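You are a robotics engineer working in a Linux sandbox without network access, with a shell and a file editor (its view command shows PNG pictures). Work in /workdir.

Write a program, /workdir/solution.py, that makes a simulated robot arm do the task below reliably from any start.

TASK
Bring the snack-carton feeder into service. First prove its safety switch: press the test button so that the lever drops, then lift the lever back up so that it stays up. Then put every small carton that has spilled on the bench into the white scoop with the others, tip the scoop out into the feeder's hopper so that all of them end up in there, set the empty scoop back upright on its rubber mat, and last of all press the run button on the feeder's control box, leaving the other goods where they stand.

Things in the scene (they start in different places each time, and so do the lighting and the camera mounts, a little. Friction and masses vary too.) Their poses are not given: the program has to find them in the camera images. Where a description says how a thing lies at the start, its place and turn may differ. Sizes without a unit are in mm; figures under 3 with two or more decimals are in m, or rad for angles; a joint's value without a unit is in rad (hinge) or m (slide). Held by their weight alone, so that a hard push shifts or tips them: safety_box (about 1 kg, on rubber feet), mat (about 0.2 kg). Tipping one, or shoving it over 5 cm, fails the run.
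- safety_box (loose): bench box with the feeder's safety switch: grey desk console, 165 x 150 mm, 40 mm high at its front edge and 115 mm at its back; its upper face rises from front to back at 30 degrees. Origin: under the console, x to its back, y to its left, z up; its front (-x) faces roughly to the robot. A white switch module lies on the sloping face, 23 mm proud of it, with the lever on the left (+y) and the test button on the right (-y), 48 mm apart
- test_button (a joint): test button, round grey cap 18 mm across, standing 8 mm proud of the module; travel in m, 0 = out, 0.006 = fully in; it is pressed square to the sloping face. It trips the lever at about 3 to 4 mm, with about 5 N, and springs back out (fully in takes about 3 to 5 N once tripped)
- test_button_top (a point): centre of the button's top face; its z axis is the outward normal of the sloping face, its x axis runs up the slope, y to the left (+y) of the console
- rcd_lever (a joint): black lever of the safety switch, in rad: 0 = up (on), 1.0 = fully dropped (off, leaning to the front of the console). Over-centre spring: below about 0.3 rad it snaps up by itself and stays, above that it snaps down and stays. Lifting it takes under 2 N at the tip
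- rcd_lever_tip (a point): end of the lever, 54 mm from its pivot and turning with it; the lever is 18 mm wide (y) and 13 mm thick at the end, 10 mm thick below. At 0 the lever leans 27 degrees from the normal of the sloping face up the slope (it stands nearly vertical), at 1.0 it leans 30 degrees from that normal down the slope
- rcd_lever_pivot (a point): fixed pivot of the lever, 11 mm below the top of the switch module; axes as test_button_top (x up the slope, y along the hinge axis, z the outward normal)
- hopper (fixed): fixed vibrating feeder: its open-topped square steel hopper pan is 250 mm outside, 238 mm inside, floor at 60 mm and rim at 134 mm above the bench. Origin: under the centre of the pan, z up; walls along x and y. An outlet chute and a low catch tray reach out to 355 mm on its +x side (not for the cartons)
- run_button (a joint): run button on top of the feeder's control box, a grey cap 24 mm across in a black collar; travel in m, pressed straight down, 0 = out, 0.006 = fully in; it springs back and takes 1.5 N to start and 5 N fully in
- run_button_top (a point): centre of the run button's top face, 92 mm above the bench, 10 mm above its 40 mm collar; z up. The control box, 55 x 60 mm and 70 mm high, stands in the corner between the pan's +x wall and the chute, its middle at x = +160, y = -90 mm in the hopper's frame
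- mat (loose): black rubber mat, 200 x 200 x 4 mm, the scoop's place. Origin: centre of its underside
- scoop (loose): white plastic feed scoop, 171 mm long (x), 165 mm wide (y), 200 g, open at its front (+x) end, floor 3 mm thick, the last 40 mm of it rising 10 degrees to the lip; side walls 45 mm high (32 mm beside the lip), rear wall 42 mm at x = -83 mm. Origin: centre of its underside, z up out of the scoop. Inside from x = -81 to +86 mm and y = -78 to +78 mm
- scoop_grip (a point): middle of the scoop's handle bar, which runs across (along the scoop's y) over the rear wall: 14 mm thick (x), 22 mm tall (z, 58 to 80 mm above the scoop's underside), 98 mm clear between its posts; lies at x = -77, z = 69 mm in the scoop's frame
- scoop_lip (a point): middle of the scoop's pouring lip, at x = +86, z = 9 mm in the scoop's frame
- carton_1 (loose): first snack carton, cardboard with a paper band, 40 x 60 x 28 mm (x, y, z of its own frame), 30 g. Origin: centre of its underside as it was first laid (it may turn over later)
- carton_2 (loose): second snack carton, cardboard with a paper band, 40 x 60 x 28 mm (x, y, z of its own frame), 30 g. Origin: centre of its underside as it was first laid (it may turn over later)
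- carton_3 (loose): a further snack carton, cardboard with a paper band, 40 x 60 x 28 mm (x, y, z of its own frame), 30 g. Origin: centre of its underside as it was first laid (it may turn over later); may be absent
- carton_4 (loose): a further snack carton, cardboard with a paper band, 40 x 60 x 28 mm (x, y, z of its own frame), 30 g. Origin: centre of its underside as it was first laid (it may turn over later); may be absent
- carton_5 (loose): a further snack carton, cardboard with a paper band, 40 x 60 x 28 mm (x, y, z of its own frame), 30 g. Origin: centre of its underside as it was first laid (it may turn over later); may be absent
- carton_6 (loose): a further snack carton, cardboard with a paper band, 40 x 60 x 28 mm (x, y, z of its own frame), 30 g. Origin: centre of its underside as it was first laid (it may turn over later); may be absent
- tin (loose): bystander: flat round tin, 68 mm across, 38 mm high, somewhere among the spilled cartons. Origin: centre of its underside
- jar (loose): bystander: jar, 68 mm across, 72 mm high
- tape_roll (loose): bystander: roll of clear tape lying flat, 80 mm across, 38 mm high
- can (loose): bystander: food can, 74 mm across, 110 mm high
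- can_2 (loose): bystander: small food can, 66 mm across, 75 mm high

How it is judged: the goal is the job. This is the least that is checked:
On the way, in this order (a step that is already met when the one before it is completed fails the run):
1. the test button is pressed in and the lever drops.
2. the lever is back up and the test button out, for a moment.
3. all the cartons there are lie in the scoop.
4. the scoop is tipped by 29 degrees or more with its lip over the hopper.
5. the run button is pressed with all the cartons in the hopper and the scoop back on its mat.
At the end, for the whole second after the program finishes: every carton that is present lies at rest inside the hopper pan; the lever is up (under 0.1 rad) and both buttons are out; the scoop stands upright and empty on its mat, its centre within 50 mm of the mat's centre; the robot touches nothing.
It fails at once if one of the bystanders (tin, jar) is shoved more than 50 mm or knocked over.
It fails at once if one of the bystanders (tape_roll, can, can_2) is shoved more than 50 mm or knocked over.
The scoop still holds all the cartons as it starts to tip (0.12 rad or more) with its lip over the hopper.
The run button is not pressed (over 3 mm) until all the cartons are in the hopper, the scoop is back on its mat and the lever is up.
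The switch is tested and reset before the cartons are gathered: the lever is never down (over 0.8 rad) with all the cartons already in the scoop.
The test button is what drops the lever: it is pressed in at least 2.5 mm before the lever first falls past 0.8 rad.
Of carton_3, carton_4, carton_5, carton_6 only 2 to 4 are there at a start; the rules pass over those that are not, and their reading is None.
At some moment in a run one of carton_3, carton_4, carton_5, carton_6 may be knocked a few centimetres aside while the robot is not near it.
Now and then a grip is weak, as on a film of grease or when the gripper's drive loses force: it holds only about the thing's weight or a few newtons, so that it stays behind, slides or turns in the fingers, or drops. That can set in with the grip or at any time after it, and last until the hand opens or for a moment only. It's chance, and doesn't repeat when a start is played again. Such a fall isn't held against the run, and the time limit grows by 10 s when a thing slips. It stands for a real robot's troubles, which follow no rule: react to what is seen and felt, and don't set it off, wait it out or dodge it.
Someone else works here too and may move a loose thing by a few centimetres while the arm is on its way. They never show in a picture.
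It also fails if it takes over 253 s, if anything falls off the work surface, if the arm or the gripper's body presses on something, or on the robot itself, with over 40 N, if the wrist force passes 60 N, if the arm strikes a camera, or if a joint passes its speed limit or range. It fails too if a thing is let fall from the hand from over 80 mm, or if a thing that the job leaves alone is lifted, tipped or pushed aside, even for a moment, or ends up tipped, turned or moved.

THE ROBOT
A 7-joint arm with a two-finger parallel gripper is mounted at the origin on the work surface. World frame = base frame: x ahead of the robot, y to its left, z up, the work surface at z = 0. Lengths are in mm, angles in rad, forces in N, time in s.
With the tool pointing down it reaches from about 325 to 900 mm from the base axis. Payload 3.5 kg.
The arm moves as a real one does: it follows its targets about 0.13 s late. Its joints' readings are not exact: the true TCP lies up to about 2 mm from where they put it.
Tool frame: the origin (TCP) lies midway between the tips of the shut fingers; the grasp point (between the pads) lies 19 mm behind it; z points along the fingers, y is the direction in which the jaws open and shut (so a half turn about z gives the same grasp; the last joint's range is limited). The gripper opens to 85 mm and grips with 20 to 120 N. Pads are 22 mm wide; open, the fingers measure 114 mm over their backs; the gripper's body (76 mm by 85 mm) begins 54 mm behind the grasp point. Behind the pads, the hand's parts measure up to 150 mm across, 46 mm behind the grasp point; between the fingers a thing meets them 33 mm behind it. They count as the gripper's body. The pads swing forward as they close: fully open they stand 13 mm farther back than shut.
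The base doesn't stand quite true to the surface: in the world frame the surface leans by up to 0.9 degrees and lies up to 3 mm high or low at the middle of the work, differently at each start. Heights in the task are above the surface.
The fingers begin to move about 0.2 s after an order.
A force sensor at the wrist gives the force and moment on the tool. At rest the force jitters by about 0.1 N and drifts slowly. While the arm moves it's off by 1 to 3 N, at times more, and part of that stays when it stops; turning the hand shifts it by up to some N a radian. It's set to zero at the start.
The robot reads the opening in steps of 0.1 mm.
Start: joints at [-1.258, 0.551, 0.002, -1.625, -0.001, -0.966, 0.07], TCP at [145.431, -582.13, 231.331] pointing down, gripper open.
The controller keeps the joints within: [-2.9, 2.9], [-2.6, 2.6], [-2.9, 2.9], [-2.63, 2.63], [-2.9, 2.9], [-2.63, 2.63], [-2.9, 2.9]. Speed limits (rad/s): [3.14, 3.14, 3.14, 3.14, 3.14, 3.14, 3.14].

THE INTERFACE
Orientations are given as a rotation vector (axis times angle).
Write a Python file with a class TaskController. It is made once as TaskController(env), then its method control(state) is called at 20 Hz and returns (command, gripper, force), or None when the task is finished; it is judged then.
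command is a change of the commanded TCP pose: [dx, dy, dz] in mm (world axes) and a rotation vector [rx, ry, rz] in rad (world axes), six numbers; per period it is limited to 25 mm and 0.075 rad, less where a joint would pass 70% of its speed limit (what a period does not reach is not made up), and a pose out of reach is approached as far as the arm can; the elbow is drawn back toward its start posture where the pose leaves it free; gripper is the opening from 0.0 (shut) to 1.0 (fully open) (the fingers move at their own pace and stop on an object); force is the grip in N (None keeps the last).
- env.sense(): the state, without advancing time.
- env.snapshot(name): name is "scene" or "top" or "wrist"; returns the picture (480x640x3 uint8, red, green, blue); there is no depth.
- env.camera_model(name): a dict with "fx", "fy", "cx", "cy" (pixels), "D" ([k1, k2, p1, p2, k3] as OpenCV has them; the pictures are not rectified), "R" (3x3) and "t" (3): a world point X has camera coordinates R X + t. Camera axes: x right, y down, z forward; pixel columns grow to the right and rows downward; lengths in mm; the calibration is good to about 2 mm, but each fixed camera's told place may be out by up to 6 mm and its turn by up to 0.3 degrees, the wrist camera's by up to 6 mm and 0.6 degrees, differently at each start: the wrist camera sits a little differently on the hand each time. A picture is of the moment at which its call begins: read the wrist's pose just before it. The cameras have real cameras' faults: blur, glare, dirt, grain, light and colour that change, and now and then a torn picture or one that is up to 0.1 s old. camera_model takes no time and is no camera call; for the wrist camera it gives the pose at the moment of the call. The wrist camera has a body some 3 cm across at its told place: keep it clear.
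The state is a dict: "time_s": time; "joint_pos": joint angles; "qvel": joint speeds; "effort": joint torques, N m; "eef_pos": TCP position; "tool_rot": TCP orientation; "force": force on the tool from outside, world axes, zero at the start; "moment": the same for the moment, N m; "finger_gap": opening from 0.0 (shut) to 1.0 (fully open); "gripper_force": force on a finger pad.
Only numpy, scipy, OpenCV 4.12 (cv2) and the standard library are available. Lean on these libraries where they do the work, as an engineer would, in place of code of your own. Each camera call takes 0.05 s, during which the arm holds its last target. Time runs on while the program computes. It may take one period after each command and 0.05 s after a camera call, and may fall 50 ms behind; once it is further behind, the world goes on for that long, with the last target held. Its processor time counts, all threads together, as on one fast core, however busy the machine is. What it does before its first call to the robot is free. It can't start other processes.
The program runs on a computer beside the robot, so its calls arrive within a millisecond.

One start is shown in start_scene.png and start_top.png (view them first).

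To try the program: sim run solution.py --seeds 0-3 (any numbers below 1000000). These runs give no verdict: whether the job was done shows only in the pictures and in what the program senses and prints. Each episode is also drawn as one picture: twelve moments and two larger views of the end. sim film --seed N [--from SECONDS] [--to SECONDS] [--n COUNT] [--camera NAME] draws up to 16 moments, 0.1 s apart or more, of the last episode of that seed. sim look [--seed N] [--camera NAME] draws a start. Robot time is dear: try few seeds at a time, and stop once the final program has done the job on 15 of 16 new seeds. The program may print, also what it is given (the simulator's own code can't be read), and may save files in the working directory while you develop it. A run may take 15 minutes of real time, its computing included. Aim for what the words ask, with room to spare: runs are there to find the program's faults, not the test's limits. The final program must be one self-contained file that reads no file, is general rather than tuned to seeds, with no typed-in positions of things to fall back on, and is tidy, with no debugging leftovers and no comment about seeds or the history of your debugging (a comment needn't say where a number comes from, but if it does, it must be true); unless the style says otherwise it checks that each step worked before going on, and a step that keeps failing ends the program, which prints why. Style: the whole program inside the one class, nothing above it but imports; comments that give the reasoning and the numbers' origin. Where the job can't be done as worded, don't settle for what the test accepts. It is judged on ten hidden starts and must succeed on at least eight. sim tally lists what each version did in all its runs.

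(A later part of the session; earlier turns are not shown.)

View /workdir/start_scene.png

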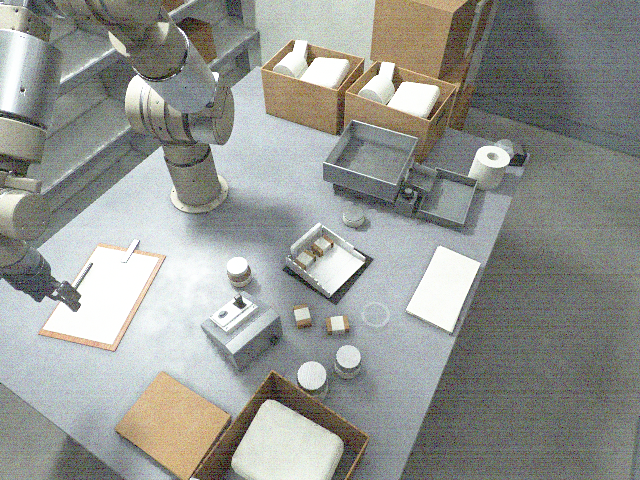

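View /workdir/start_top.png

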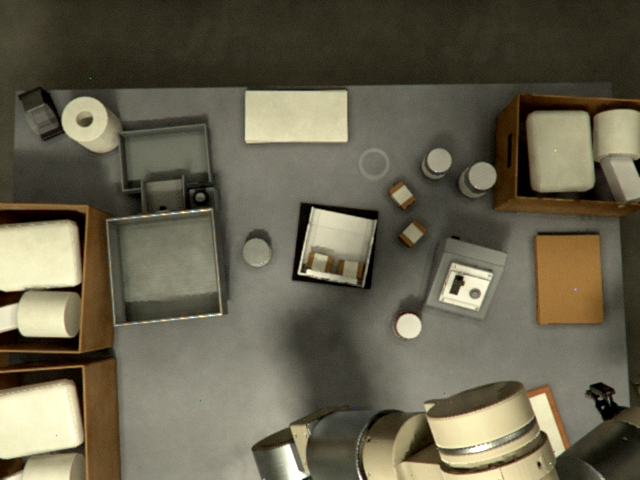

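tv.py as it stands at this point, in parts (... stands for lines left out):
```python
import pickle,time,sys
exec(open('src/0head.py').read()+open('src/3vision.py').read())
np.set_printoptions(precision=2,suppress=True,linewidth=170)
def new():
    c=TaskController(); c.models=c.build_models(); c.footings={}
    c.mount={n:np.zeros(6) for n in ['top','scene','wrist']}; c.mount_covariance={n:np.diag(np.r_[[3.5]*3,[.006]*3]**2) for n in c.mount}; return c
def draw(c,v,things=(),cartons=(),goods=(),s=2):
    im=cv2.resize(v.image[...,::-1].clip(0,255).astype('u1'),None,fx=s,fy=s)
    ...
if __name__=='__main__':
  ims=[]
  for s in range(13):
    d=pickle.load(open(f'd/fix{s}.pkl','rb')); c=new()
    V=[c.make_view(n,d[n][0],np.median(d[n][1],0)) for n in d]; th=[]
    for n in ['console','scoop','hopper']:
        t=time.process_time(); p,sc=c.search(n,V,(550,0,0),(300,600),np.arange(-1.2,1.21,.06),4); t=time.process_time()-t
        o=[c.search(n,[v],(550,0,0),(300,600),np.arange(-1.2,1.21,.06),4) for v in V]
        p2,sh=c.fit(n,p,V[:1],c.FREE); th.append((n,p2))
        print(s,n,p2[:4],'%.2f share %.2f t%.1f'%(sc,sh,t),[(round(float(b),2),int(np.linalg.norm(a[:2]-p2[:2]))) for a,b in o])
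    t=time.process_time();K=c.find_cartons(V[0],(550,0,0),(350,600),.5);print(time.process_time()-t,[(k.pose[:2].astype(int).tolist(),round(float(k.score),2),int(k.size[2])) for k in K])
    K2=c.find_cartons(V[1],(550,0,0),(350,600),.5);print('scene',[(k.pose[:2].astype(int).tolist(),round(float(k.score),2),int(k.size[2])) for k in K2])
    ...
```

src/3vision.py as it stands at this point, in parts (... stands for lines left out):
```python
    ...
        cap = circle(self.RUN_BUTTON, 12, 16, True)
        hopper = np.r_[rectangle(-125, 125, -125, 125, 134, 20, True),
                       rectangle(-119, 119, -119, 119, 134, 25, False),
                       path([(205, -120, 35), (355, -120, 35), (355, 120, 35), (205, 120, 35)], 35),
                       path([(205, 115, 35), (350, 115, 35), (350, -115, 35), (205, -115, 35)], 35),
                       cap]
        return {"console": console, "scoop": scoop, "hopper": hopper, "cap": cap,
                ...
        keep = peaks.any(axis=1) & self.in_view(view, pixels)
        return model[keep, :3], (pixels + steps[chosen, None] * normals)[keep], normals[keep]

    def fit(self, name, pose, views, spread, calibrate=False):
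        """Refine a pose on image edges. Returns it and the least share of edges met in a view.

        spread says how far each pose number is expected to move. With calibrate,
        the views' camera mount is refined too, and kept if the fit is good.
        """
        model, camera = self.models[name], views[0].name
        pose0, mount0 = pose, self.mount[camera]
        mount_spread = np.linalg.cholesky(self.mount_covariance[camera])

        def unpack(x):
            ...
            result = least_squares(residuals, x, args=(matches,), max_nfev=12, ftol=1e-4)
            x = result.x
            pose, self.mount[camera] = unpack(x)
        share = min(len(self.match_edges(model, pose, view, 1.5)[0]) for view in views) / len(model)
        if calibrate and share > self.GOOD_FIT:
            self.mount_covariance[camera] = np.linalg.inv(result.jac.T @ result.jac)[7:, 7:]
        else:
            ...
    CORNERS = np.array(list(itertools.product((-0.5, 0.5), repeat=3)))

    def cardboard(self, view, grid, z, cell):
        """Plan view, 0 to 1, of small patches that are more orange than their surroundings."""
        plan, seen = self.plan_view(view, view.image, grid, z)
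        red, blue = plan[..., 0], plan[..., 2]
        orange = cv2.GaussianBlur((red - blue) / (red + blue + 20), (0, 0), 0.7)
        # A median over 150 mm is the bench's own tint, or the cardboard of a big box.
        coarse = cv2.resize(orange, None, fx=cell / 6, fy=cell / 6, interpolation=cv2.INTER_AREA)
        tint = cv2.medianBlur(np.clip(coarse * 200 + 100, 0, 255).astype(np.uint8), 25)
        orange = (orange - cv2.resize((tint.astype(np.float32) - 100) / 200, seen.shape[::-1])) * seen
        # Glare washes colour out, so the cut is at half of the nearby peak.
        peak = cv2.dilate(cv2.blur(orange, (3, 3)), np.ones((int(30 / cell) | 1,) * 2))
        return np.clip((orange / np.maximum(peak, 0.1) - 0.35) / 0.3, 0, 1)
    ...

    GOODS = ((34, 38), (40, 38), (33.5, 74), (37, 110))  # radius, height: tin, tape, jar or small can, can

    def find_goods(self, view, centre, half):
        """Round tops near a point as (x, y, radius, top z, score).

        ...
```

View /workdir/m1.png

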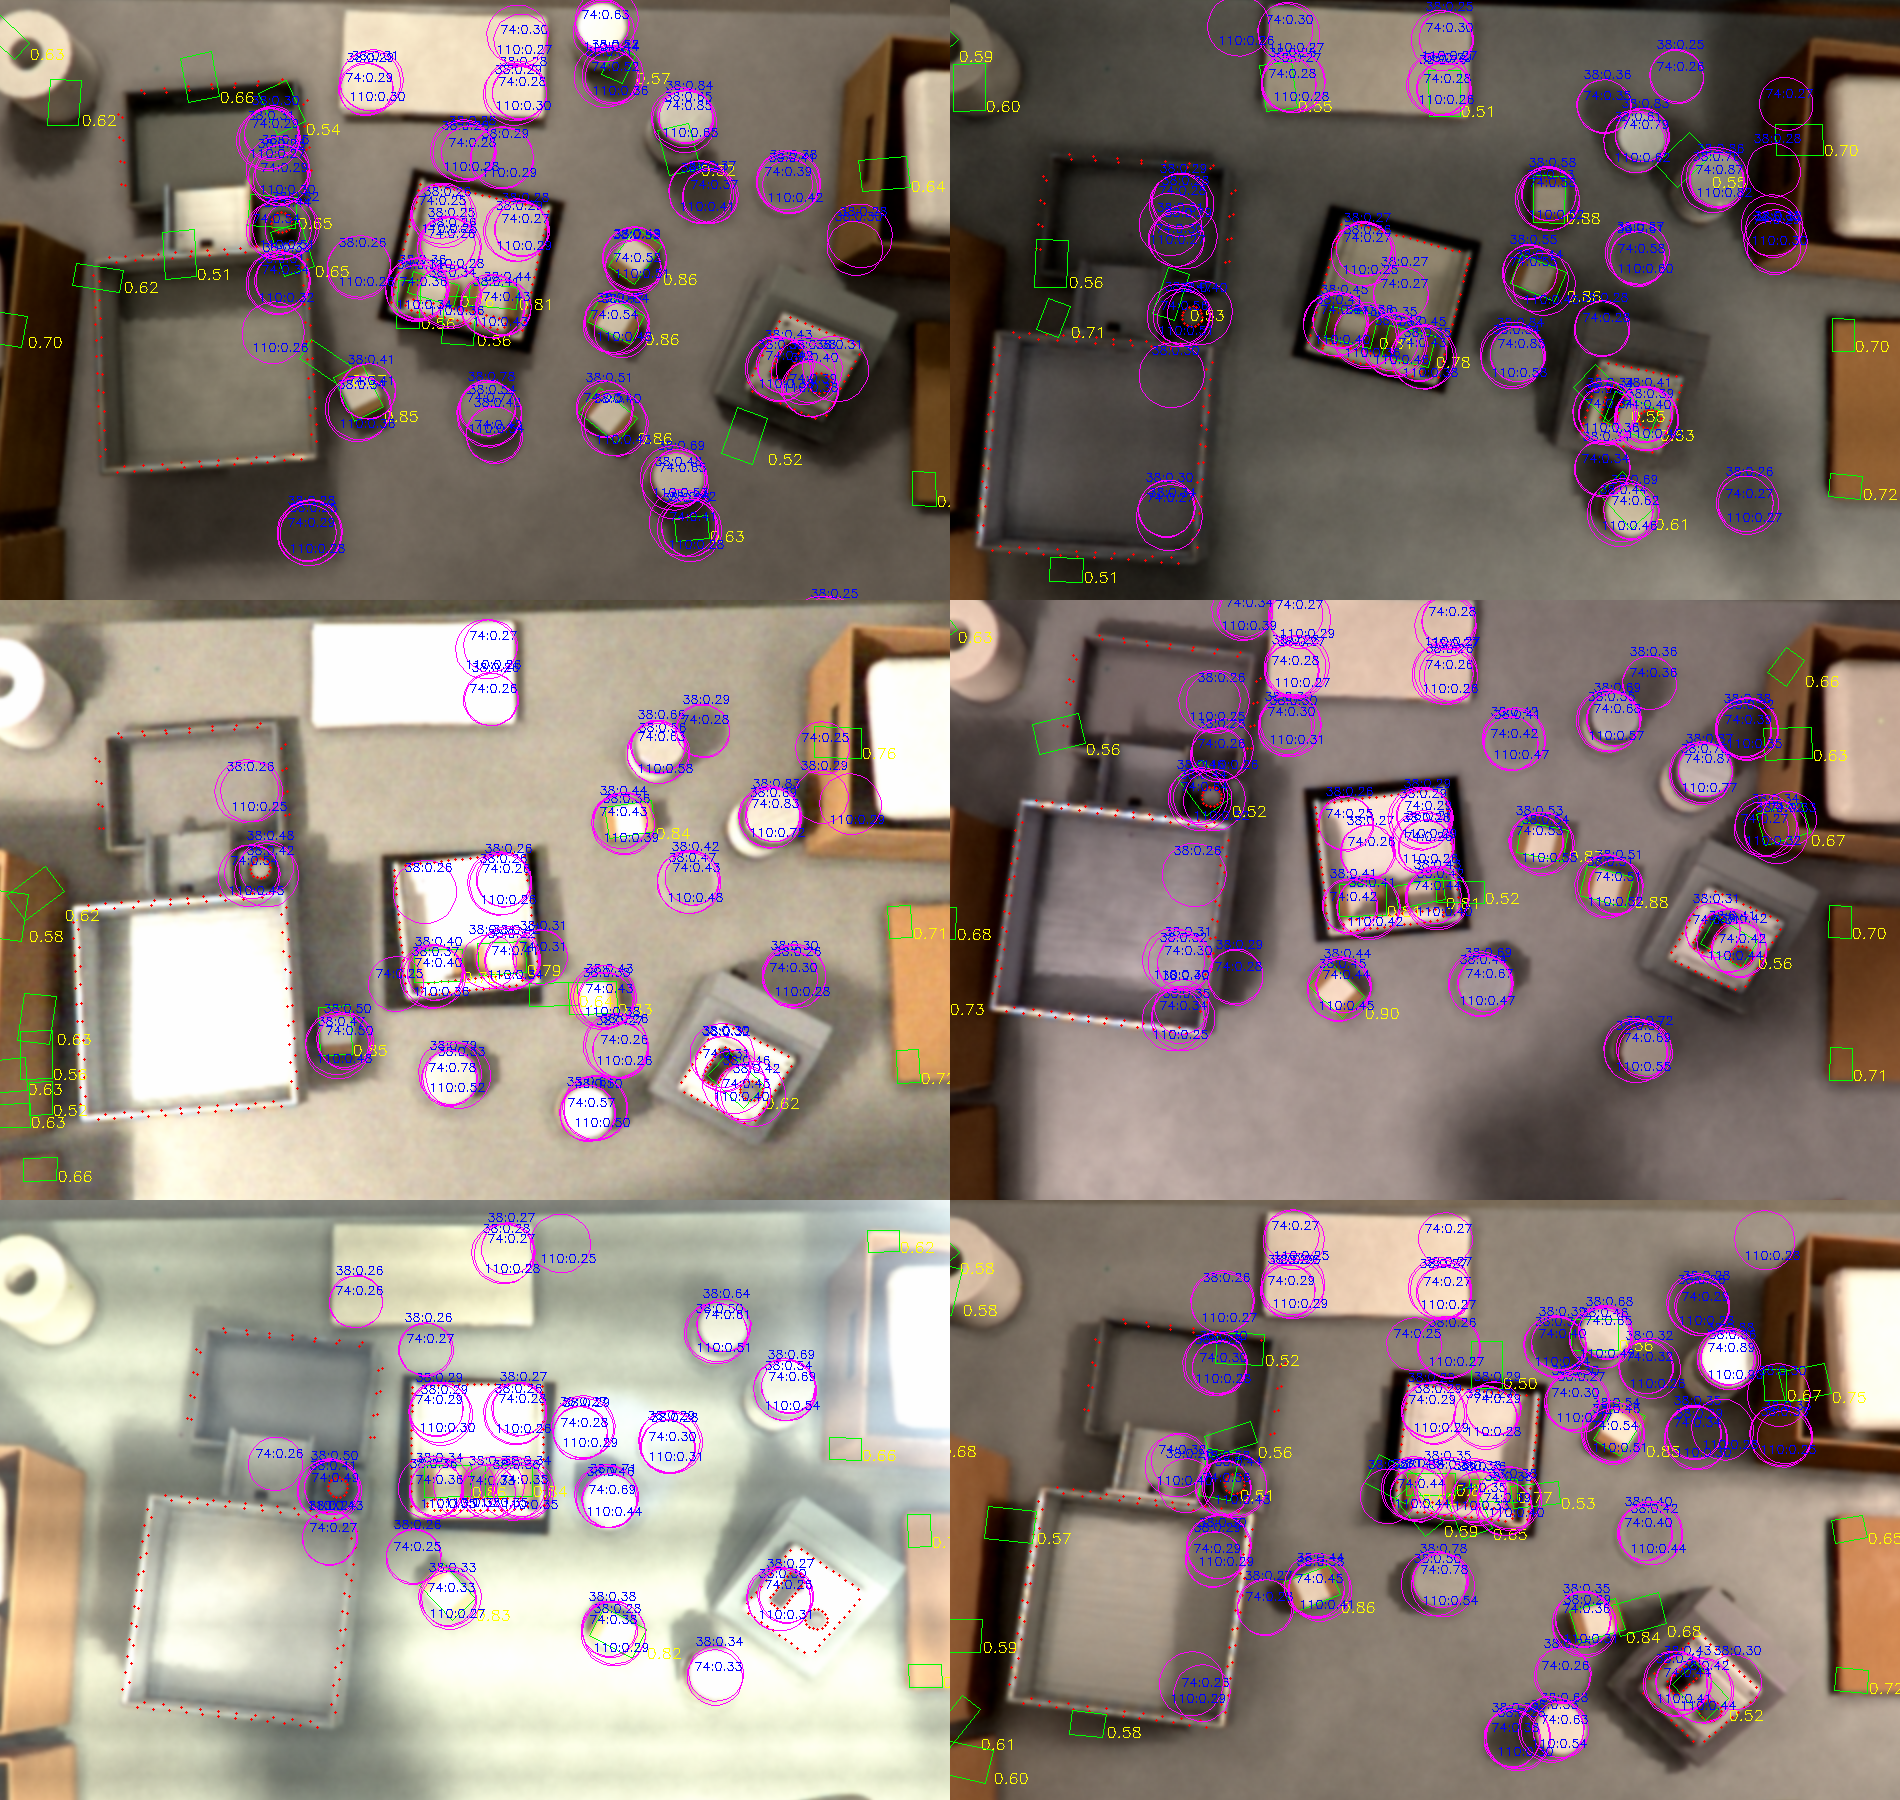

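```bash
cd /workdir; python3 - <<'E'
s=open('src/3vision.py').read()
s=s.replace('''path([(205, -120, 35), (355, -120, 35), (355, 120, 35), (205, 120, 35)], 35),
                       path([(205, 115, 35), (350, 115, 35), (350, -115, 35), (205, -115, 35)], 35),''','''path([(205, -112, 35), (355, -112, 35), (355, 112, 35), (205, 112, 35)], 35),
                       path([(205, 108, 35), (351, 108, 35), (351, -108, 35), (205, -108, 35)], 35),''')
s=s.replace('''        # A median over 150 mm is the bench's own tint, or the cardboard of a big box.
''','''        # A median over 150 mm is the bench's own tint; capped, so a big box stays orange.
''').replace('''        tint = cv2.medianBlur(np.clip(coarse * 200 + 100, 0, 255).astype(np.uint8), 25)
''','''        tint = cv2.medianBlur(np.clip(coarse * 200 + 100, 0, 255).astype(np.uint8), 25)
        tint = np.minimum(tint, np.median(tint) + 16)
''').replace("of small patches that are more orange than their surroundings","of what is more orange than the bench")
s=s.replace('''        share = min(len(self.match_edges(model, pose, view, 1.5)[0]) for view in views) / len(model)
''','''        share = min(self.share(model, pose, view) for view in views)
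''').replace('''    def fit(self,''','''    def share(self, model, pose, view):
        """Share of a model's points in view that lie on an image edge."""
        in_view = self.in_view(view, self.project(view, self.to_world(pose, model[:, :3]))).sum()
        return len(self.match_edges(model, pose, view, 1.5)[0]) / max(in_view, 0.3 * len(model))

    def fit(self,''')
s=s[:s.index('    def find_goods')]+'''    def find_goods(self, views, centre, half):
        """Round tops near a point, best first, as (x, y, radius, top z, score)."""
        cell, found = 2.0, []
        grid = self.grid(centre, half + 45, cell)
        offsets = self.grid((0, 0), 45, cell)
        distance = np.linalg.norm(offsets, axis=2)
        bearing = np.arctan2(offsets[..., 1], offsets[..., 0])
        for radius, height in self.GOODS:
            ring = np.exp(-((distance - radius) / 1.5) ** 2)
            ring /= ring.sum()
            # Doubled angles: an edge across the radius counts whichever side is brighter.
            cosine = sine = seen = 0
            for view in views:
                along_x, along_y = self.plan_edges(view, grid, centre[2] + height)
                strength = np.hypot(along_x, along_y)
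                cosine = cosine + (along_x ** 2 - along_y ** 2) / (strength + 1e-6)
                sine = sine + 2 * along_x * along_y / (strength + 1e-6)
                seen = seen + np.float32(strength > 0)
            score = ((cv2.filter2D(cosine, -1, ring * np.cos(2 * bearing))
                      + cv2.filter2D(sine, -1, ring * np.sin(2 * bearing)))
                     / np.maximum(cv2.filter2D(seen, -1, ring), 0.75 * len(views)))
            peaks = (score == cv2.dilate(score, np.ones((25, 25)))) & (score > 0.22)
            found += [(*xy, radius, centre[2] + height, s) for xy, s in zip(grid[peaks], score[peaks])]
        goods = []
        for good in sorted(found, key=lambda g: -g[4]):
            # Of overlapping readings keep the best, and any that is nearly as good.
            if all(np.hypot(good[0] - g[0], good[1] - g[1]) > 62 or good[4] > 0.85 * g[4] for g in goods):
                goods.append(good)
        return goods

'''
open('src/3vision.py','w').write(s)
E
cat > src/1motion.py <<'E'
    PERIOD = 0.05
    STROKE = 85.0
    UP = np.array([0, 0, 1.0])
    TRAVEL_Z = 185  # clears the tallest thing in the work area, the lever at 150, with a carton held

    def __init__(self, env):
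        cv2.setNumThreads(1)  # the time of all threads is charged
        self.env = env
        self.models = self.build_models()
        self.mount = {name: np.zeros(6) for name in ("top", "scene", "wrist")}
        self.mount_covariance = np.diag(np.repeat([3.5, 0.006], 3) ** 2)  # up to 6 mm, 0.6 degrees
        self.poses = {}
        self.footings = {}
        self.holding = False
        self.opening, self.grip_force = self.STROKE, 40.0
        self.state = env.sense()
        self.target, self.target_turn = self.tool()
        self.job = self.run()

    def control(self, state):
        self.state = state
        try:
            command = next(self.job, None)
        except self.Failure as failure:
            self.say(f"giving up: {failure}")
            return None
        return None if command is None else (command, self.opening / self.STROKE, self.grip_force)

    def say(self, text):
        print(f"{self.state['time_s']:5.1f} s: {text}")

    # --------------------------------------------------------------- motion

    def tool(self):
        return np.array(self.state["eef_pos"], float), Rotation.from_rotvec(self.state["tool_rot"])

    def gap(self):
        return self.state["finger_gap"] * self.STROKE

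    @staticmethod
    def pointing_down(yaw, lean=0.0):
        """Tool x (the camera's side) heads along yaw; lean turns the hand about the jaws' axis."""
        return Rotation.from_euler("ZXY", [yaw, np.pi, lean])

    def wrist_turn(self, position, yaw):
        """Yaw counted from straight outward, which is about minus the last joint's angle."""
        return self.wrap(yaw - np.arctan2(position[1], position[0]))

    def yaw_and_tilt(self, position, turn):
        """Split an orientation, with yaw unwrapped so that blends avoid the last joint's stop."""
        _, _, z, w = (turn * self.pointing_down(0).inv()).as_quat()
        yaw = np.arctan2(position[1], position[0]) + self.wrist_turn(position, 2 * np.arctan2(z, w))
        return np.r_[yaw, (turn * self.pointing_down(yaw).inv()).as_rotvec()]

    def step_to(self, position, turn):
        """One period's command toward a pose, kept inside the limits of 25 mm and 0.075 rad."""
        shift, spin = position - self.target, (turn * self.target_turn.inv()).as_rotvec()
        scale = 1 / max(1, np.linalg.norm(shift) / 24.9, np.linalg.norm(spin) / 0.074)
        self.target = self.target + shift * scale
        self.target_turn = Rotation.from_rotvec(spin * scale) * self.target_turn
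        return np.r_[shift, spin] * scale

    def wait(self, seconds):
        for _ in range(round(seconds / self.PERIOD)):
            yield np.zeros(6)

    def move(self, position, turn=None, speed=280, spin=0.9, stop=None):
        """Straight eased move at these mean speeds. Returns False if stop() cut it short."""
        turn = self.target_turn if turn is None else turn
        start, position = self.target, np.asarray(position, float)
        first, last = self.yaw_and_tilt(start, self.target_turn), self.yaw_and_tilt(position, turn)
        distance, angle = np.linalg.norm(position - start), np.linalg.norm(last - first)
        # The roots keep accelerations under 1.5 m/s^2 and 6 rad/s^2.
        seconds = max(distance / speed, angle / spin, np.sqrt(distance / 250), np.sqrt(angle))
        count = int(seconds / self.PERIOD) + 1
        for u in np.arange(1, count + 1) / count:
            u = u * u * (3 - 2 * u)
            yaw, *tilt = first + u * (last - first)
            yield self.step_to(start + u * (position - start),
                               Rotation.from_rotvec(tilt) * self.pointing_down(yaw))
            if stop and stop():
                return False
        return True

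    def settle(self):
        """Come to rest in free air and take up the sensed pose, so lost motion does not add up."""
        yield from self.wait(0.3)
        for _ in range(10):
            if np.abs(self.state["qvel"]).max() < 0.01:
                break
            yield np.zeros(6)
        self.target, self.target_turn = self.tool()

    def travel(self, position, turn, stop=None):
        """Rise to the travel height if below it, then go to a pose and come to rest."""
        if self.target[2] < self.TRAVEL_Z - 3:
            yield from self.move(np.r_[self.target[:2], self.TRAVEL_Z])
        if position[2] < self.TRAVEL_Z - 3:
            yield from self.move(np.r_[position[:2], self.TRAVEL_Z], turn)
        yield from self.move(position, turn)
        yield from self.settle()

    def mean_force(self):
        readings = []
        for _ in range(3):
            yield np.zeros(6)
            readings.append(self.state["force"])
        return np.mean(readings, axis=0)

    def feel(self, waypoints, speed, limit):
        """Creep through waypoints. Returns where the force rose by limit, or None if it did not."""
        rest = yield from self.mean_force()
        legs = [np.linspace(a, b, int(np.linalg.norm(b - a) / (speed * self.PERIOD)) + 2)[1:]
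                for a, b in itertools.pairwise([self.target, *waypoints])]
        for point in [*np.concatenate(legs), *[waypoints[-1]] * 4]:  # 4 periods for the arm's lag
            yield self.step_to(point, self.target_turn)
            if np.linalg.norm(self.state["force"] - rest) > limit:
                touch = self.tool()[0]
                yield self.step_to(touch, self.target_turn)  # take back the lead at once
                return touch
        return None

    def fingers(self, opening, force=None):
        """Order an opening and wait until the fingers have stopped."""
        self.opening, self.grip_force = opening, force or self.grip_force
        yield from self.wait(0.35)
        for _ in range(15):
            before = self.gap()
            yield from self.wait(0.1)
            if abs(self.gap() - before) < 0.25:
                break

    def look(self, point, distance, turn):
        """Wrist view from this distance, with the point straight along the fingers' direction."""
        camera, (position, now) = self.env.camera_model("wrist"), self.tool()
        eye = now.inv().apply(-camera["R"].T @ camera["t"] - position)
        yield from self.travel(point - turn.apply(eye + [0, 0, distance]), turn)
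        return self.picture("wrist")

    def nearest_yaw(self, position, yaw, period):
        """Of yaw plus any multiple of period, the one in the wrist's range nearest the present one."""
        now = self.wrist_turn(self.target, self.yaw_and_tilt(self.target, self.target_turn)[0])
        options = [y for y in yaw + np.arange(0, 6.2, period)
                   if abs(self.wrist_turn(position, y)) < self.WRIST_RANGE]
        return min(options, key=lambda y: abs(self.wrist_turn(position, y) - now))

    WRIST_RANGE = 2.3  # the last joint stops at 2.9; leaning the hand uses some of the rest

E
cat > src/4plan.py <<'E'
    # ------------------------------------------------------------ clearances

    # Solids as (x0, x1, y0, y1, z0, z1) in each thing's frame.
    SOLIDS = {
        "console": [(-83, 0, -75, 75, 0, 90), (-30, 83, -75, 75, 0, 118), (-60, 30, -50, 50, 0, 122),
                    (-25, -5, 14, 34, 0, 152), (83, 105, -60, 60, 0, 45)],  # lever; cable gland
        "hopper": [(-125, 125, -125, 125, 50, 134), (-110, 110, -110, 110, 0, 50),
                   (125, 215, -120, 60, 0, 95), (195, 355, -112, 112, 0, 40)],
        "scoop": [(-85, 40, 78, 83, 0, 45), (-85, 40, -83, -78, 0, 45), (40, 86, 78, 83, 0, 32),
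                  (40, 86, -83, -78, 0, 32), (-85, -81, -83, 83, 0, 42), (-85, -70, -61, 61, 42, 80)],
        "mat": [(-100, 100, -100, 100, -10, 4)],
    }

    def solid(self, pose, bounds):
        """Distance from world points to a box."""
        low, high = np.reshape(bounds, (3, 2)).T

        def distance(points):
            beyond = np.abs(self.to_local(pose, points) - (low + high) / 2) - (high - low) / 2
            return np.linalg.norm(np.maximum(beyond, 0), axis=-1) + np.minimum(beyond.max(axis=-1), 0)
        return distance

    def solids(self, *names):
        return [self.solid(self.poses[name], bounds) for name in names for bounds in self.SOLIDS[name]]

    def carton_solid(self, carton):
        x, y, z = carton.size
        return self.solid(carton.pose, (-x / 2, x / 2, -y / 2, y / 2, -50, z))

    @staticmethod
    def round_solid(good):
        x, y, radius, top, _ = good
        return lambda p: np.maximum(np.hypot(p[..., 0] - x, p[..., 1] - y) - radius, p[..., 2] - top)

    @staticmethod
    def pad_setback(gap):
        """How far the fingertips stand behind the TCP: they swing on an arc, 13 when fully open."""
        return 13 * (gap / 85) ** 2

    def hand_points(self, gap):
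        """Points on the hand's outline in the tool frame."""
        half, back = gap / 2, self.pad_setback(gap)
        # (half width along x, reach along y, distance behind the TCP) up one finger:
        # pad, finger, knuckle (150 across when open), outer link.
        profile = np.array([(11, half + 8, back), (11, half + 8, back + 16), (12, half + 14.5, back + 20),
                            (13, half + 17, back + 38), (19, half + 32.5, back + 48), (19, 68, 90),
                            (19, 68, 115)])
        finger = np.concatenate([np.linspace(a, b, 3)[:-1] for a, b in itertools.pairwise(profile)])
        fingers = [finger * (sx, sy, -1) for sx in (-1, 0, 1) for sy in (-1, 1)]
        around = np.arange(12) * np.pi / 6
        body = [np.c_[41 * np.cos(around), 45 * np.sin(around), np.full(12, -b)]
                for b in (73, 95, 117, 140, 165)]
        camera = self.CORNERS * 42 + (73, -13, -142)  # its told place on the hand
        return np.concatenate([*fingers, *body, camera])

    def plan_grasp(self, carton, obstacles):
        """The grasp with most room: across either side, leaning away from tall things if need be."""
        options = []
        for quarter in range(4):
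            yaw = carton.pose[3] + quarter * np.pi / 2
            if abs(self.wrist_turn(carton.pose, yaw)) > self.WRIST_RANGE:
                continue
            length, width = carton.size[:2] if quarter % 2 == 0 else carton.size[1::-1]
            swing = abs(self.wrap(yaw - self.yaw_and_tilt(self.target, self.target_turn)[0]))
            for lean, slide, play in itertools.product(np.linspace(-0.75, 0.75, 11), (0, -1, 1), (20, 12)):
                turn = self.pointing_down(yaw, lean)
                # The pads cover the upper 20 mm of the carton and stay off the bench.
                pinch = (carton.pose[:3] + (carton.size[2] - 12) * self.UP
                         + slide * (length / 2 - 16) * np.array([np.cos(yaw), np.sin(yaw), 0]))
                position = pinch + turn.apply([0, 0, 6 + self.pad_setback(width)]) + 4 * abs(lean) * self.UP
                cost = 6 * abs(lean) + 2 * abs(slide) + 3 * (width > 50) + 2.5 * (play < 20) + 0.3 * swing
                options.append(SimpleNamespace(position=position, turn=turn, yaw=yaw, lean=lean,
                                               width=width, opening=width + play, cost=cost))
        hands = {gap: self.hand_points(gap) for gap in {o.opening for o in options}}
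        # The hand at the grasp and at two points of its way in.
        swept = np.array([o.turn.apply(np.concatenate([hands[o.opening] - (0, 0, d) for d in (0, 35, 70)]))
                          + o.position for o in options])
        for option, room in zip(options, np.min([d(swept).min(axis=1) for d in obstacles], axis=0)):
            option.room = room
        return max(options, key=lambda o: min(o.room, 13) - o.cost)

    def plan_placing(self, carton, grasp, packed):
        """Tool pose that sets the held carton crosswise in the scoop, as far back as there is room.

        Where the fingers do not fit between neighbours, it lets go just above them.
        """
        scoop = self.poses["scoop"]
        obstacles = self.solids("scoop") + [self.carton_solid(c) for c in packed]
        side = 78 - carton.size[1] / 2
        spots = np.array(list(itertools.product(np.arange(-50, 84 - carton.size[0] / 2, 3),
                                                [s * (side - g) for s in (-1, 1) for g in (6, 10, 16, 30)] + [0],
                                                (0, 30))), float)
        # The floor is 3 thick and rises 10 degrees from x = 46; a second layer is the last resort.
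        stacked = spots[:, 2] > 0
        spots[:, 2] += 3 + np.maximum(spots[:, 0] + carton.size[0] / 2 - 46, 0) * 0.18
        rim = np.array([(x, y, 0.1) for x in np.linspace(-0.5, 0.5, 5) for y in np.linspace(-0.5, 0.5, 7)])
        outline = self.to_world(scoop, spots[:, None] + rim * carton.size)
        free = np.min([d(outline).min(axis=1) for d in obstacles], axis=0) > 3.5
        costs = (np.where(stacked, 200 + np.abs(spots[:, 0]), spots[:, 0]) - 1.2 * np.abs(spots[:, 1]))[free]
        best = np.argsort(costs)[:40]
        spots, costs = self.to_world(scoop, spots[free][best]), costs[best]

        offset = self.to_local(carton.pose, grasp.position)
        lifts = np.arange(0, 37, 4)
        options = []
        for carton_yaw in (scoop[3], scoop[3] + np.pi):
            yaw = grasp.yaw + carton_yaw - carton.pose[3]
            if abs(self.wrist_turn(scoop, yaw)) > self.WRIST_RANGE:
                continue
            turn = self.pointing_down(yaw, grasp.lean)
            swing = abs(self.wrap(yaw - self.yaw_and_tilt(self.target, self.target_turn)[0]))
            positions = (spots[:, None] + Rotation.from_euler("z", carton_yaw).apply(offset)
                         + lifts[:, None] * self.UP)
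            hand = positions[:, :, None] + turn.apply(self.hand_points(grasp.width + 5))
            room = np.min([d(hand).min(axis=2) for d in obstacles + self.solids("hopper")], axis=0)
            options += [(costs[i] + 0.45 * lifts[j] + 2 * swing, positions[i, j], turn)
                        for i, j in np.argwhere(room > 2)]
        if not options:
            raise self.Failure("there is no room for the carton in the scoop")
        return min(options, key=lambda option: option[0])[1:]

E
cat > src/5task.py <<'E'
    # ------------------------------------------------------------ measuring

    def fixed_views(self):
        return [self.picture("top"), self.picture("scene")]

    def locate(self, name, views):
        """Rough pose from the fixed cameras, anywhere ahead of the robot and within its reach."""
        self.poses[name], _ = self.search(name, views, *self.WORK_AREA, np.arange(-np.pi, np.pi, 0.06), 4)

    WORK_AREA = (np.array([560, 0, 0.0]), (340, 600))  # middle and half sizes

    def refind(self, name, view):
        """Update a pose from one wrist view; the thing may have been moved by some centimetres."""
        old = self.poses[name]
        pose, _ = self.search(name, [view], old, 60, old[3] + np.linspace(-0.4, 0.4, 21), 2.5)
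        pose, share = self.fit(name, np.r_[pose[:4], old[4:]], [view], self.SLIDING)
        if share > self.GOOD_FIT:
            self.poses[name] = pose
        return share > self.GOOD_FIT

    def survey(self, name, aim, stations):
        """Measure a thing and calibrate the wrist camera from several (yaw, sideways tilt, distance).

        Turning the hand shows the camera's sideways error, tilting it the error in depth.
        """
        for _ in range(3):
            views = []
            for yaw, tilt, distance in stations:
                pose = self.poses[name]
                turn = self.pointing_down(pose[3] + yaw) * Rotation.from_euler("x", tilt)
                views.append((yield from self.look(self.to_world(pose, aim), distance, turn)))
                if len(views) == 1:
                    self.refind(name, views[0])
            pose, share = self.fit(name, self.poses[name], views, self.FREE, calibrate=True)
            if share > self.GOOD_FIT:
                self.poses[name], self.footings[name] = pose, pose[:3] - (0, 0, 4 * (name == "scoop"))
                return
            self.say(f"the {name} does not fit its pictures; looking again")
            if not self.refind(name, views[-1]):
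                yield from self.park()
                self.locate(name, self.fixed_views())
        raise self.Failure(f"cannot make out the {name}")

    def park(self):
        """Look down into the hopper; from there the arm hides the bench from neither fixed camera."""
        hopper = self.poses["hopper"]
        yaw = self.nearest_yaw(hopper, hopper[3], np.pi / 2)
        return (yield from self.look(self.to_world(hopper, (0, 0, 134)), 340, self.pointing_down(yaw)))

    def align_fixed_cameras(self, views):
        """Shift each fixed camera to agree with the wrist camera. The median ignores a moved thing."""
        for view in views:
            errors = []
            for name in ("console", "scoop", "hopper"):
                pose = self.poses[name]
                errors.append(self.search(name, [view], pose, 28, [pose[3]], 2)[0][:3] - pose[:3])
            self.mount[view.name][:3] = view.camera["R"] @ np.median(errors, axis=0)

    def inside(self, name, point, half):
        return np.all(np.abs(self.to_local(self.poses[name], point[:3])[:2]) < half)

    # ----------------------------------------------------- the safety switch

    def push_button(self, position, normal, turn):
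        """Press a button home. Returns how far below its seen top the hard stop was, or None."""
        yield from self.travel(position + 14 * normal, turn)
        yield from self.move(position + 5 * normal)
        # Both buttons take at most about 5 N, so 9 N is the end of their 6 mm travel.
        stop = yield from self.feel([position - 11 * normal], 6, 9)
        yield from self.move(position + 14 * normal)
        return None if stop is None else (position - stop) @ normal

    def lever_point(self, angle, radius, below=0.0, aside=0.0):
        """World point of the lever: along it, toward its lower face, and along its hinge."""
        lean = np.radians(27) - angle
        point = self.LEVER_PIVOT + (radius * np.sin(lean) - below * np.cos(lean), aside,
                                    radius * np.cos(lean) + below * np.sin(lean))
        return self.to_world(self.poses["console"], self.to_world(self.FACE, point))

    def lever_is_down(self, yaw):
        """Look from above: only a dropped lever hides the white module in front of its slot."""
        for distance in (240, 280, 330):
            turn = self.pointing_down(self.poses["console"][3] + yaw)
            view = yield from self.look(self.lever_point(0, 0), distance, turn)
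            if self.refind("console", view):
                break
        else:
            raise self.Failure("lost sight of the console")

        def shade(points):
            return np.median(self.sample(view.grey, self.project(view, np.array(points))))

        def on_face(points):
            return self.to_world(self.poses["console"], self.to_world(self.FACE, points))

        tip = shade([self.lever_point(1, r, -6, y) for r in (44, 47, 50) for y in (-4, 0, 4)])
        white = shade(on_face([(x, 3, 0) for x in range(-22, 10, 4)]))
        black = shade(on_face([(x, 24, 0) for x in range(-12, 30, 4)]))
        return tip < (white + black) / 2

    def prove_switch(self):
        yield from self.survey("console", self.FACE[:3],
                               [(-1.2, -0.35, 300), (0, 0, 330), (np.pi / 2, 0.35, 260)])
        # The hand stays upright (square to the face it could not reach a near console),
        # jaws along the slope so that it is narrow beside the lever, and moves along the
        # face's normal. The fingertips' uphill edge, 7 mm from the TCP, meets the cap.
        for attempt in itertools.count():
            if (yield from self.lever_is_down(np.pi / 2)) and attempt:
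                break
            if attempt == 3:
                raise self.Failure("the test button does not drop the lever")
            console = self.poses["console"]
            button = self.to_world(console, self.to_world(self.FACE, self.TEST_BUTTON) - (7, 0, 0))
            normal = self.axes(console) @ self.axes(self.FACE)[:, 2]
            yield from self.push_button(button, normal, self.pointing_down(console[3] + np.pi / 2))
        self.say("the test button dropped the lever")

        # The side of the fingers follows the lever's tip along its arc, rising a little
        # faster so that friction cannot wedge it, to 0.15 rad: halfway from the snap to the stop.
        for attempt in itertools.count():
            if not (yield from self.lever_is_down(0)) and attempt:
                break
            if attempt == 3:
                raise self.Failure("the lever does not stay up")
            console = self.poses["console"]
            back = self.axes(console)[:, 0]
            arc = [self.lever_point(angle, 54, 6.5) - 11 * back - overlap * self.UP
                   for angle, overlap in np.linspace((1.2, 15), (0.15, 9), 12)]
            yield from self.travel(arc[0] - 8 * back, self.pointing_down(console[3]))
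            yield from self.feel(arc, 25, 8)
            yield from self.move(self.target - 10 * back + 5 * self.UP)
        self.say("the lever is back up")

    # -------------------------------------------------- gathering the cartons

    def spilled_cartons(self):
        """Places outside scoop and hopper where the fixed cameras see a carton."""
        centre, half = self.WORK_AREA
        centre = np.r_[centre[:2], self.bench_z(centre)]
        top, scene = (self.find_cartons(view, centre, half) for view in self.fixed_views())
        places = []
        for cartons, others in ((top, scene), (scene, top)):
            for carton in cartons:
                place = carton.pose[:3]
                # One camera's word is enough for a clear match; a poor one needs both.
                sure = carton.score > 0.78 or any(np.linalg.norm(o.pose[:3] - place) < 15 for o in others)
                if (sure and not self.inside("scoop", place, 86) and not self.inside("hopper", place, 125)
                        and all(np.linalg.norm(p - place) > 25 for p in places + self.false_alarms)):
                    places.append(place)
        return places

    def pick(self, place):
        """Take the carton at or near a place. Returns (carton, grasp), or None if that failed."""
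        place = np.r_[place[:2], self.bench_z(place)]
        for _ in range(3):
            # Two views, 80 apart along the picture's wide side, tell how tall the neighbours are.
            turn = self.pointing_down(self.nearest_yaw(place, 0, np.pi / 6))
            aside = turn.apply([0, 80, 0])
            aside *= np.sign(aside @ (self.target - place))
            views = [(yield from self.look(place + aside, 420, turn)), (yield from self.look(place, 380, turn))]
            cartons = self.find_cartons(views[1], place, 140)
            loose = [c for c in cartons if c.score > 0.7 and not self.inside("scoop", c.pose, 86)]
            carton = min(loose, key=lambda c: np.linalg.norm(c.pose[:3] - place), default=None)
            if carton is None or np.linalg.norm(carton.pose[:3] - place) > 90:
                self.false_alarms.append(place)
                return None
            place = carton.pose[:3]
            others = self.solids("console", "hopper", "scoop", "mat")
            others += [self.carton_solid(c) for c in cartons if c is not carton]
            # A round outline centred on or beside a known thing is that thing's own edge.
            goods = [g for g in self.find_goods(views, place, 130)
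                     if min(d(np.r_[g[:2], place[2] + 4]) for d in others + [self.carton_solid(carton)]) > 24]
            grasp = self.plan_grasp(carton, others + [self.round_solid(g) for g in goods])
            if grasp.room < 1:
                self.say("no room for the fingers at this carton yet")
                return None

            # A last look from just above, between the fingers, in case it was moved meanwhile.
            self.opening = self.STROKE
            inward = grasp.turn.apply([0, 0, 1])
            yield from self.travel(grasp.position - 120 * inward, grasp.turn)
            view = self.picture("wrist")
            view.last_row = 370  # the palm begins here (measured)
            if any(np.linalg.norm(c.pose[:3] - place) < 6
                   and abs(self.wrap(c.pose[3] - carton.pose[3], np.pi)) < 0.2
                   for c in self.find_cartons(view, place, 45)):
                break
            self.say("the carton is not where it was; looking again")
        else:
            return None

        self.opening = grasp.opening
        yield from self.wait(0.2)
        yield from self.move(grasp.position - 36 * inward, speed=150)
        yield from self.settle()
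        blocked = (yield from self.feel([grasp.position], 35, 7)) is not None
        if not blocked:
            yield from self.fingers(0, 30)
            self.holding = abs(self.gap() - grasp.width) < 6
            if not self.holding:
                yield from self.fingers(grasp.opening)
        yield from self.move(grasp.position - 120 * inward, speed=160)
        if not self.holding:
            self.say("the fingers met something on the way down" if blocked else "the grasp missed")
            return None
        return carton, grasp

    def look_at_scoop(self, yaw, distance):
        """Measure the scoop again and return the view. It is aimed off the hand's half of the picture."""
        for extra in (0, 60, 140):
            turn = self.pointing_down(yaw)
            aim = self.poses["scoop"][:3] - turn.apply([25 * self.holding, 0, 0])
            view = yield from self.look(aim, distance + extra, turn)
            if self.refind("scoop", view):
                return view
        raise self.Failure("lost sight of the scoop")

    def put_in_scoop(self, carton, grasp):
        def dropped():
            return self.gap() < 20

        scoop = self.poses["scoop"]
        if not dropped():
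            yaw = self.nearest_yaw(scoop, grasp.yaw + scoop[3] - carton.pose[3], np.pi)
            view = yield from self.look_at_scoop(yaw, 335)
        if not dropped():
            packed = self.find_cartons(view, self.poses["scoop"][:3] + 4 * self.UP, 110, 0.5)
            position, turn = self.plan_placing(carton, grasp, packed)
            yield from self.travel(position + 28 * self.UP, turn)
        if dropped():
            self.say("the carton slipped out of the fingers")
        else:
            yield from self.feel([position + 1.5 * self.UP], 22, 5)
            yield from self.fingers(self.gap() + 6)
            yield from self.move(self.target + 35 * self.UP, speed=80)
            self.say("put a carton in the scoop")
        self.holding = False

    def gather(self):
        """Pick up cartons until the fixed cameras, with the arm out of their way, see no more."""
        for _ in range(5):
            places = self.spilled_cartons()
            if not places:
                return
            for place in places:
                held = yield from self.pick(place)
                if held:
                    yield from self.put_in_scoop(*held)
            yield from self.park()
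        raise self.Failure("a carton is still on the bench")

    # ------------------------------------------------------------- the scoop

    GRIP = np.array([-77, 0, 50.0])  # the TCP, with the pads' middle on the handle's middle

    def hand_for(self, scoop):
        """Tool pose that holds the scoop at this pose."""
        turn = Rotation.from_matrix(self.axes(scoop)) * self.pointing_down(self.grip_side)
        return self.to_world(scoop, self.GRIP), turn

    def take_scoop(self, heading):
        scoop = self.poses["scoop"]
        self.grip_side = min((-np.pi / 2, np.pi / 2), key=lambda side: max(
            abs(self.wrist_turn(scoop, yaw + side)) for yaw in (scoop[3], heading)))
        self.opening = 34
        view = yield from self.look_at_scoop(scoop[3] + self.grip_side, 335)
        self.refind("mat", view)
        position, turn = self.hand_for(self.poses["scoop"])
        yield from self.travel(position + 40 * self.UP, turn)
        blocked = yield from self.feel([position], 30, 7)
        yield from self.fingers(0, 120)

    def pour_pose(self, heading, tilt, lip_ahead, lip_z):
        hopper = self.poses["hopper"]
        pose = np.r_[0, 0, 0, heading, tilt, 0]
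        lip = hopper[:3] + (lip_ahead * np.cos(heading), lip_ahead * np.sin(heading), lip_z)
        pose[:3] = lip - self.to_world(pose, self.SCOOP_LIP)
        return pose

    def pour(self):
        hopper = self.poses["hopper"]
        toward = hopper[:2] - self.poses["mat"][:2]
        heading = np.arctan2(toward[1], toward[0])
        heading += self.wrap(hopper[3] - heading, np.pi / 2)
        yield from self.take_scoop(heading)
        home = self.poses["scoop"].copy()
        high = np.r_[home[:2], hopper[2] + 155, home[3], -0.06, 0]
        yield from self.move(*self.hand_for(home + (0, 0, 15, 0, 0, 0)), speed=40)
        yield from self.settle()
        self.picture("wrist")
        yield from self.move(*self.hand_for(high), speed=120)
        yield from self.move(*self.hand_for(self.pour_pose(heading, -0.06, -20, 168)), speed=140, spin=0.6)
        for tilt, ahead, z in ((0.3, -20, 140), (0.6, -15, 112), (0.95, -35, 112), (1.1, -55, 140)):
            yield from self.move(*self.hand_for(self.pour_pose(heading, tilt, ahead, z)), speed=80, spin=0.35)
            self.picture("wrist")
        yield from self.wait(0.5)
        self.picture("wrist")
        self.fixed_views()
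        yield from self.move(*self.hand_for(self.pour_pose(heading, 0, -55, 175)), speed=140, spin=0.7)
        yield from self.move(*self.hand_for(high), speed=200)
        yield from self.move(*self.hand_for(home + (0, 0, 12, 0, 0, 0)), speed=150)
        yield from self.settle()
        yield from self.feel([self.hand_for(home)[0] - 3 * self.UP], 10, 4)
        yield from self.fingers(34)
        yield from self.move(self.target + 50 * self.UP, speed=80)
        yield from self.look_at_scoop(home[3] + self.grip_side, 335)

    def start_feeder(self):
        hopper = self.poses["hopper"]
        self.opening = 0
        turn = self.pointing_down(self.nearest_yaw(hopper, hopper[3], np.pi))
        view = yield from self.look(self.to_world(hopper, self.RUN_BUTTON), 240, turn)
        pose, share = self.fit("cap", hopper, [view], np.array([4, 4, 0.1, 1e-4, 1e-4, 1e-4]))
        depth = yield from self.push_button(self.to_world(pose, self.RUN_BUTTON), self.UP, turn)
        self.say(f"run button {depth}")
        yield from self.move(np.r_[self.target[:2], self.TRAVEL_Z])

    # --------------------------------------------------------------- the job

    def run(self):
        self.false_alarms = []
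        self.opening = 0
        first_views = self.fixed_views()
        for name in ("console", "scoop", "hopper"):
            self.locate(name, first_views)
        yield from self.prove_switch()
        self.opening = self.STROKE
        yield from self.survey("scoop", (0, 0, 0), [(0, 0.15, 400), (0, -0.15, 340)])
        self.poses["mat"] = self.poses["scoop"] - (0, 0, 4, 0, 0, 0)
        yield from self.survey("hopper", (60, 0, 134), [(0, -0.25, 440), (0, 0, 440)])
        self.align_fixed_cameras(first_views)
        yield from self.gather()
        yield from self.pour()
        yield from self.park()
        yield from self.start_feeder()
E
python3 - <<'E'
s=open('src/3vision.py').read()
s=s.replace('self.mount_covariance[camera]','self.mount_covariance').replace("the views' camera mount is","the wrist camera's mount is")
open('src/3vision.py','w').write(s)
s=open('tv.py').read()
s=s.replace("{n:np.diag(np.r_[[3.5]*3,[.006]*3]**2) for n in c.mount}","np.diag(np.r_[[3.5]*3,[.006]*3]**2)").replace("open('src/0head.py').read()+open('src/3vision.py').read()","open('solution.py').read()").replace("c=TaskController();","c=object.__new__(TaskController);")
open('tv.py','w').write(s)
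E
cat > hooks.py <<'E'

import pickle, traceback
_Base=TaskController
class TaskController(_Base):
    def __init__(s,env):
        s.V=[]; s.L=[]; s.T=[]; np.set_printoptions(precision=2,suppress=True,linewidth=170)
        s.key='%08d'%int(abs(env.camera_model('top')['t'][1])*1e4); print('KEY',s.key)
        super().__init__(env)
    def dbg(s,*a): s.T.append('%5.1f   '%s.state['time_s']+' '.join(str(x) for x in a))
    def say(s,t): s.dbg('SAY',t); super().say(t)
    def control(s,st):
        s.L.append((st,s.target.copy(),s.opening))
        try: r=super().control(st)
        except Exception: print(traceback.format_exc()); r=None
        if r is None or np.linalg.norm(st['force'])>35 or (st['time_s']>250 and len(s.L)%40==0): s.dump()
        elif len(s.L)%20==0: open(f'd/r_{s.key}.txt','w').write('\n'.join(s.T))
        return r
    def dump(s):
        open(f'd/r_{s.key}.txt','w').write('\n'.join(s.T))
        pickle.dump(dict(V=[{k:x for k,x in vars(v).items() if k not in('image','grey')} for v in s.V],L=s.L,mount=s.mount,poses=s.poses,footings=s.footings),open(f'd/r_{s.key}.pkl','wb'))
    def make_view(s,n,c,im):
        v=_Base.make_view(n,c,im); v.raw=im; v.t=s.state['time_s']; v.things=[]; v.cartons=[]; v.goods=[]; v.i=len(s.V); s.V.append(v); return v
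    def fit(s,n,p,views,*a,**k):
        r=super().fit(n,p,views,*a,**k); s.dbg('fit',n,[v.i for v in views],r[0][:3],r[0][3:]*57.3,'share %.2f'%r[1],*((s.mount['wrist']*[1,1,1,57.3,57.3,57.3],) if k else ()))
        for v in views: v.things.append((n,r[0]))
        return r
    def find_cartons(s,v,*a,**k):
        r=super().find_cartons(v,*a,**k); v.cartons+=r; s.dbg('cartons',v.name,v.i,'z%.1f'%a[0][2],['%.0f,%.0f,%.0fd h%d:%.2f'%(*c.pose[:2],c.pose[3]*57.3,c.size[2],c.score) for c in r]); return r
    def find_goods(s,vs,*a):
        r=super().find_goods(vs,*a); vs[-1].goods+=r; s.dbg('goods',['%.0f,%.0f r%.0f z%.0f:%.2f'%g for g in r]); return r
    def plan_grasp(s,*a):
        g=super().plan_grasp(*a); s.dbg('grasp',g.position,'yaw %.2f lean %.2f w %d open %d room %.1f'%(g.yaw,g.lean,g.width,g.opening,g.room)); return g
    def plan_placing(s,*a):
        r=super().plan_placing(*a); s.dbg('place',s.to_local(s.poses['scoop'],r[0])); return r
    def feel(s,w,*a,**k):
        n=len(s.L); r=yield from super().feel(w,*a,**k); F=np.array([l[0]['force'] for l in s.L[n:]])
        s.dbg('feel',None if r is None else r-w[-1],'maxF %.1f'%np.linalg.norm(F-F[1],axis=1).max()); return r
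    def fingers(s,*a):
        yield from super().fingers(*a); s.dbg('fingers',a,'gap %.1f'%s.gap())
E
cat > go.sh <<'E'
#!/bin/bash
cd /workdir; cat src/*.py > solution.py; cat solution.py hooks.py $2 > dev.py
sim run dev.py --seeds $1 > o_$1.txt; cat o_$1.txt
python3 - <<P
import re,os
for s,k in re.findall(r'seed (\d+): .*?KEY (\d+)',open('o_$1.txt').read(),re.S):
    for e in('pkl','txt'):
        if os.path.exists(f'd/r_{k}.{e}'): os.rename(f'd/r_{k}.{e}',f'd/run{s}.{e}')
P
E
cat > show.py <<'E'
from tv import *
def load(s):
    D=pickle.load(open(f'd/run{s}.pkl','rb')); c=new(); c.mount=D['mount']; c.poses=D['poses']; c.footings=D['footings']; V=[]
    for d in D['V']:
        v=c.make_view(d['name'],d['camera'],d['raw']); vars(v).update(d); V.append(v)
    return c,V,D['L']
def sheet(ims,n=3,f='a.png'):
    while len(ims)%n: ims.append(0*ims[0])
    cv2.imwrite(f,np.vstack([np.hstack(ims[i:i+n]) for i in range(0,len(ims),n)]))
if __name__=='__main__':
    c,V,L=load(sys.argv[1]); ims=[]
    for i in map(int,sys.argv[2:]):
        v=V[i]; im=draw(c,v,v.things,v.cartons,v.goods,1); cv2.putText(im,f'{v.i} t={v.t:.1f}',(5,470),0,.7,(0,255,255),2); ims.append(im)
    sheet(ims)
E
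chmod +x go.sh; cat src/*.py > solution.py; python3 - <<'E'
from tv import *
for s in range(13):
    d=pickle.load(open(f'd/fix{s}.pkl','rb')); c=new(); c.poses={}
    V=[c.make_view(n,d[n][0],np.median(d[n][1],0)) for n in d]
    t=time.process_time()
    for n in ['console','scoop','hopper']: c.locate(n,V)
    print(s,*[p[[0,1,3]] for p in c.poses.values()],'%.1f'%(time.process_time()-t),[[round(float(k.score),2) for k in c.find_cartons(v,*c.WORK_AREA)] for v in V])
E
```

```text
0 [ 504.   -424.     -0.26] [608.    44.    -0.14] [400.   368.     0.04] 2.8 [[0.89, 0.87, 0.79, 0.79, 0.75, 0.73, 0.64, 0.63, 0.63], [0.91, 0.89, 0.89, 0.72, 0.65]]
1 [ 484.   -384.     -0.44] [620.    64.    -0.02] [436.   360.    -0.08] 2.7 [[0.88, 0.88, 0.87, 0.84, 0.82], [0.89, 0.88, 0.87, 0.82, 0.72, 0.66]]
2 [ 376.  -324.    -0.5] [572.    52.    -0.08] [440.   352.    -0.14] 2.8 [[0.87, 0.86, 0.78, 0.77, 0.77, 0.71, 0.71, 0.7, 0.67, 0.67, 0.67, 0.66, 0.65, 0.65, 0.65, 0.64, 0.63, 0.63, 0.63, 0.63, 0.63, 0.63], [0.91, 0.87, 0.86, 0.73]]
3 [ 404.   -412.     -0.44] [596.   -76.    -0.44] [372.  260.    0.1] 2.7 [[0.87, 0.86, 0.84, 0.77, 0.75, 0.74, 0.71, 0.64, 0.64], [0.91, 0.89, 0.88, 0.86, 0.83, 0.7]]
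4 [ 460.   -380.     -0.44] [604.    68.     0.04] [420.   340.    -0.08] 2.8 [[0.86, 0.85, 0.82, 0.81, 0.69, 0.67, 0.65, 0.63], [0.89, 0.89, 0.88, 0.69]]
5 [ 508.   -312.     -0.44] [516.   28.    0.1] [348.   304.    -0.14] 2.9 [[0.89, 0.88, 0.86, 0.84, 0.7, 0.64, 0.63, 0.62], [0.9, 0.9, 0.86, 0.71, 0.71, 0.66]]
6 [ 400.   -388.     -0.56] [564.     8.     0.04] [472.  312.    0.1] 2.7 [[0.89, 0.89, 0.88, 0.88, 0.84, 0.81, 0.69, 0.65], [0.9, 0.89, 0.88, 0.87, 0.85, 0.75, 0.66]]
7 [ 500.   -400.     -0.44] [612.     8.    -0.14] [472.  316.    0.1] 2.7 [[0.86, 0.86, 0.86, 0.85, 0.81, 0.76, 0.66, 0.65, 0.65, 0.63, 0.63], [0.91, 0.91, 0.91, 0.89, 0.88, 0.7, 0.62]]
8 [ 460.  -288.    -0.2] [564.    8.   -0.2] [376.   336.    -0.02] 2.9 [[0.88, 0.86, 0.81, 0.78, 0.71, 0.63], [0.9, 0.89, 0.77, 0.74, 0.7]]
9 [ 364.  -332.    -0.5] [540.   -8.    0.1] [440.   324.     0.04] 2.8 [[0.85, 0.84, 0.83, 0.79, 0.78, 0.67, 0.64, 0.62], [0.9, 0.9, 0.89, 0.87, 0.69]]
10 [ 516.   -400.     -0.44] [592.    24.     0.16] [504.   340.    -0.08] 2.8 [[0.9, 0.88, 0.87, 0.81, 0.81, 0.66, 0.64, 0.64, 0.63], [0.86, 0.85, 0.85, 0.84, 0.78, 0.68]]
11 [ 448.   -412.     -0.62] [628.    -8.     0.04] [424.   264.    -0.08] 2.8 [[0.86, 0.84, 0.83, 0.82, 0.73, 0.66, 0.63], [0.91, 0.9, 0.9, 0.71]]
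12 [ 352.   -368.     -0.74] [624.   -76.    -0.08] [432.   312.    -0.14] 2.8 [[0.86, 0.85, 0.84, 0.81, 0.77, 0.68, 0.68, 0.65], [0.91, 0.9, 0.89, 0.89, 0.74, 0.62]]
```

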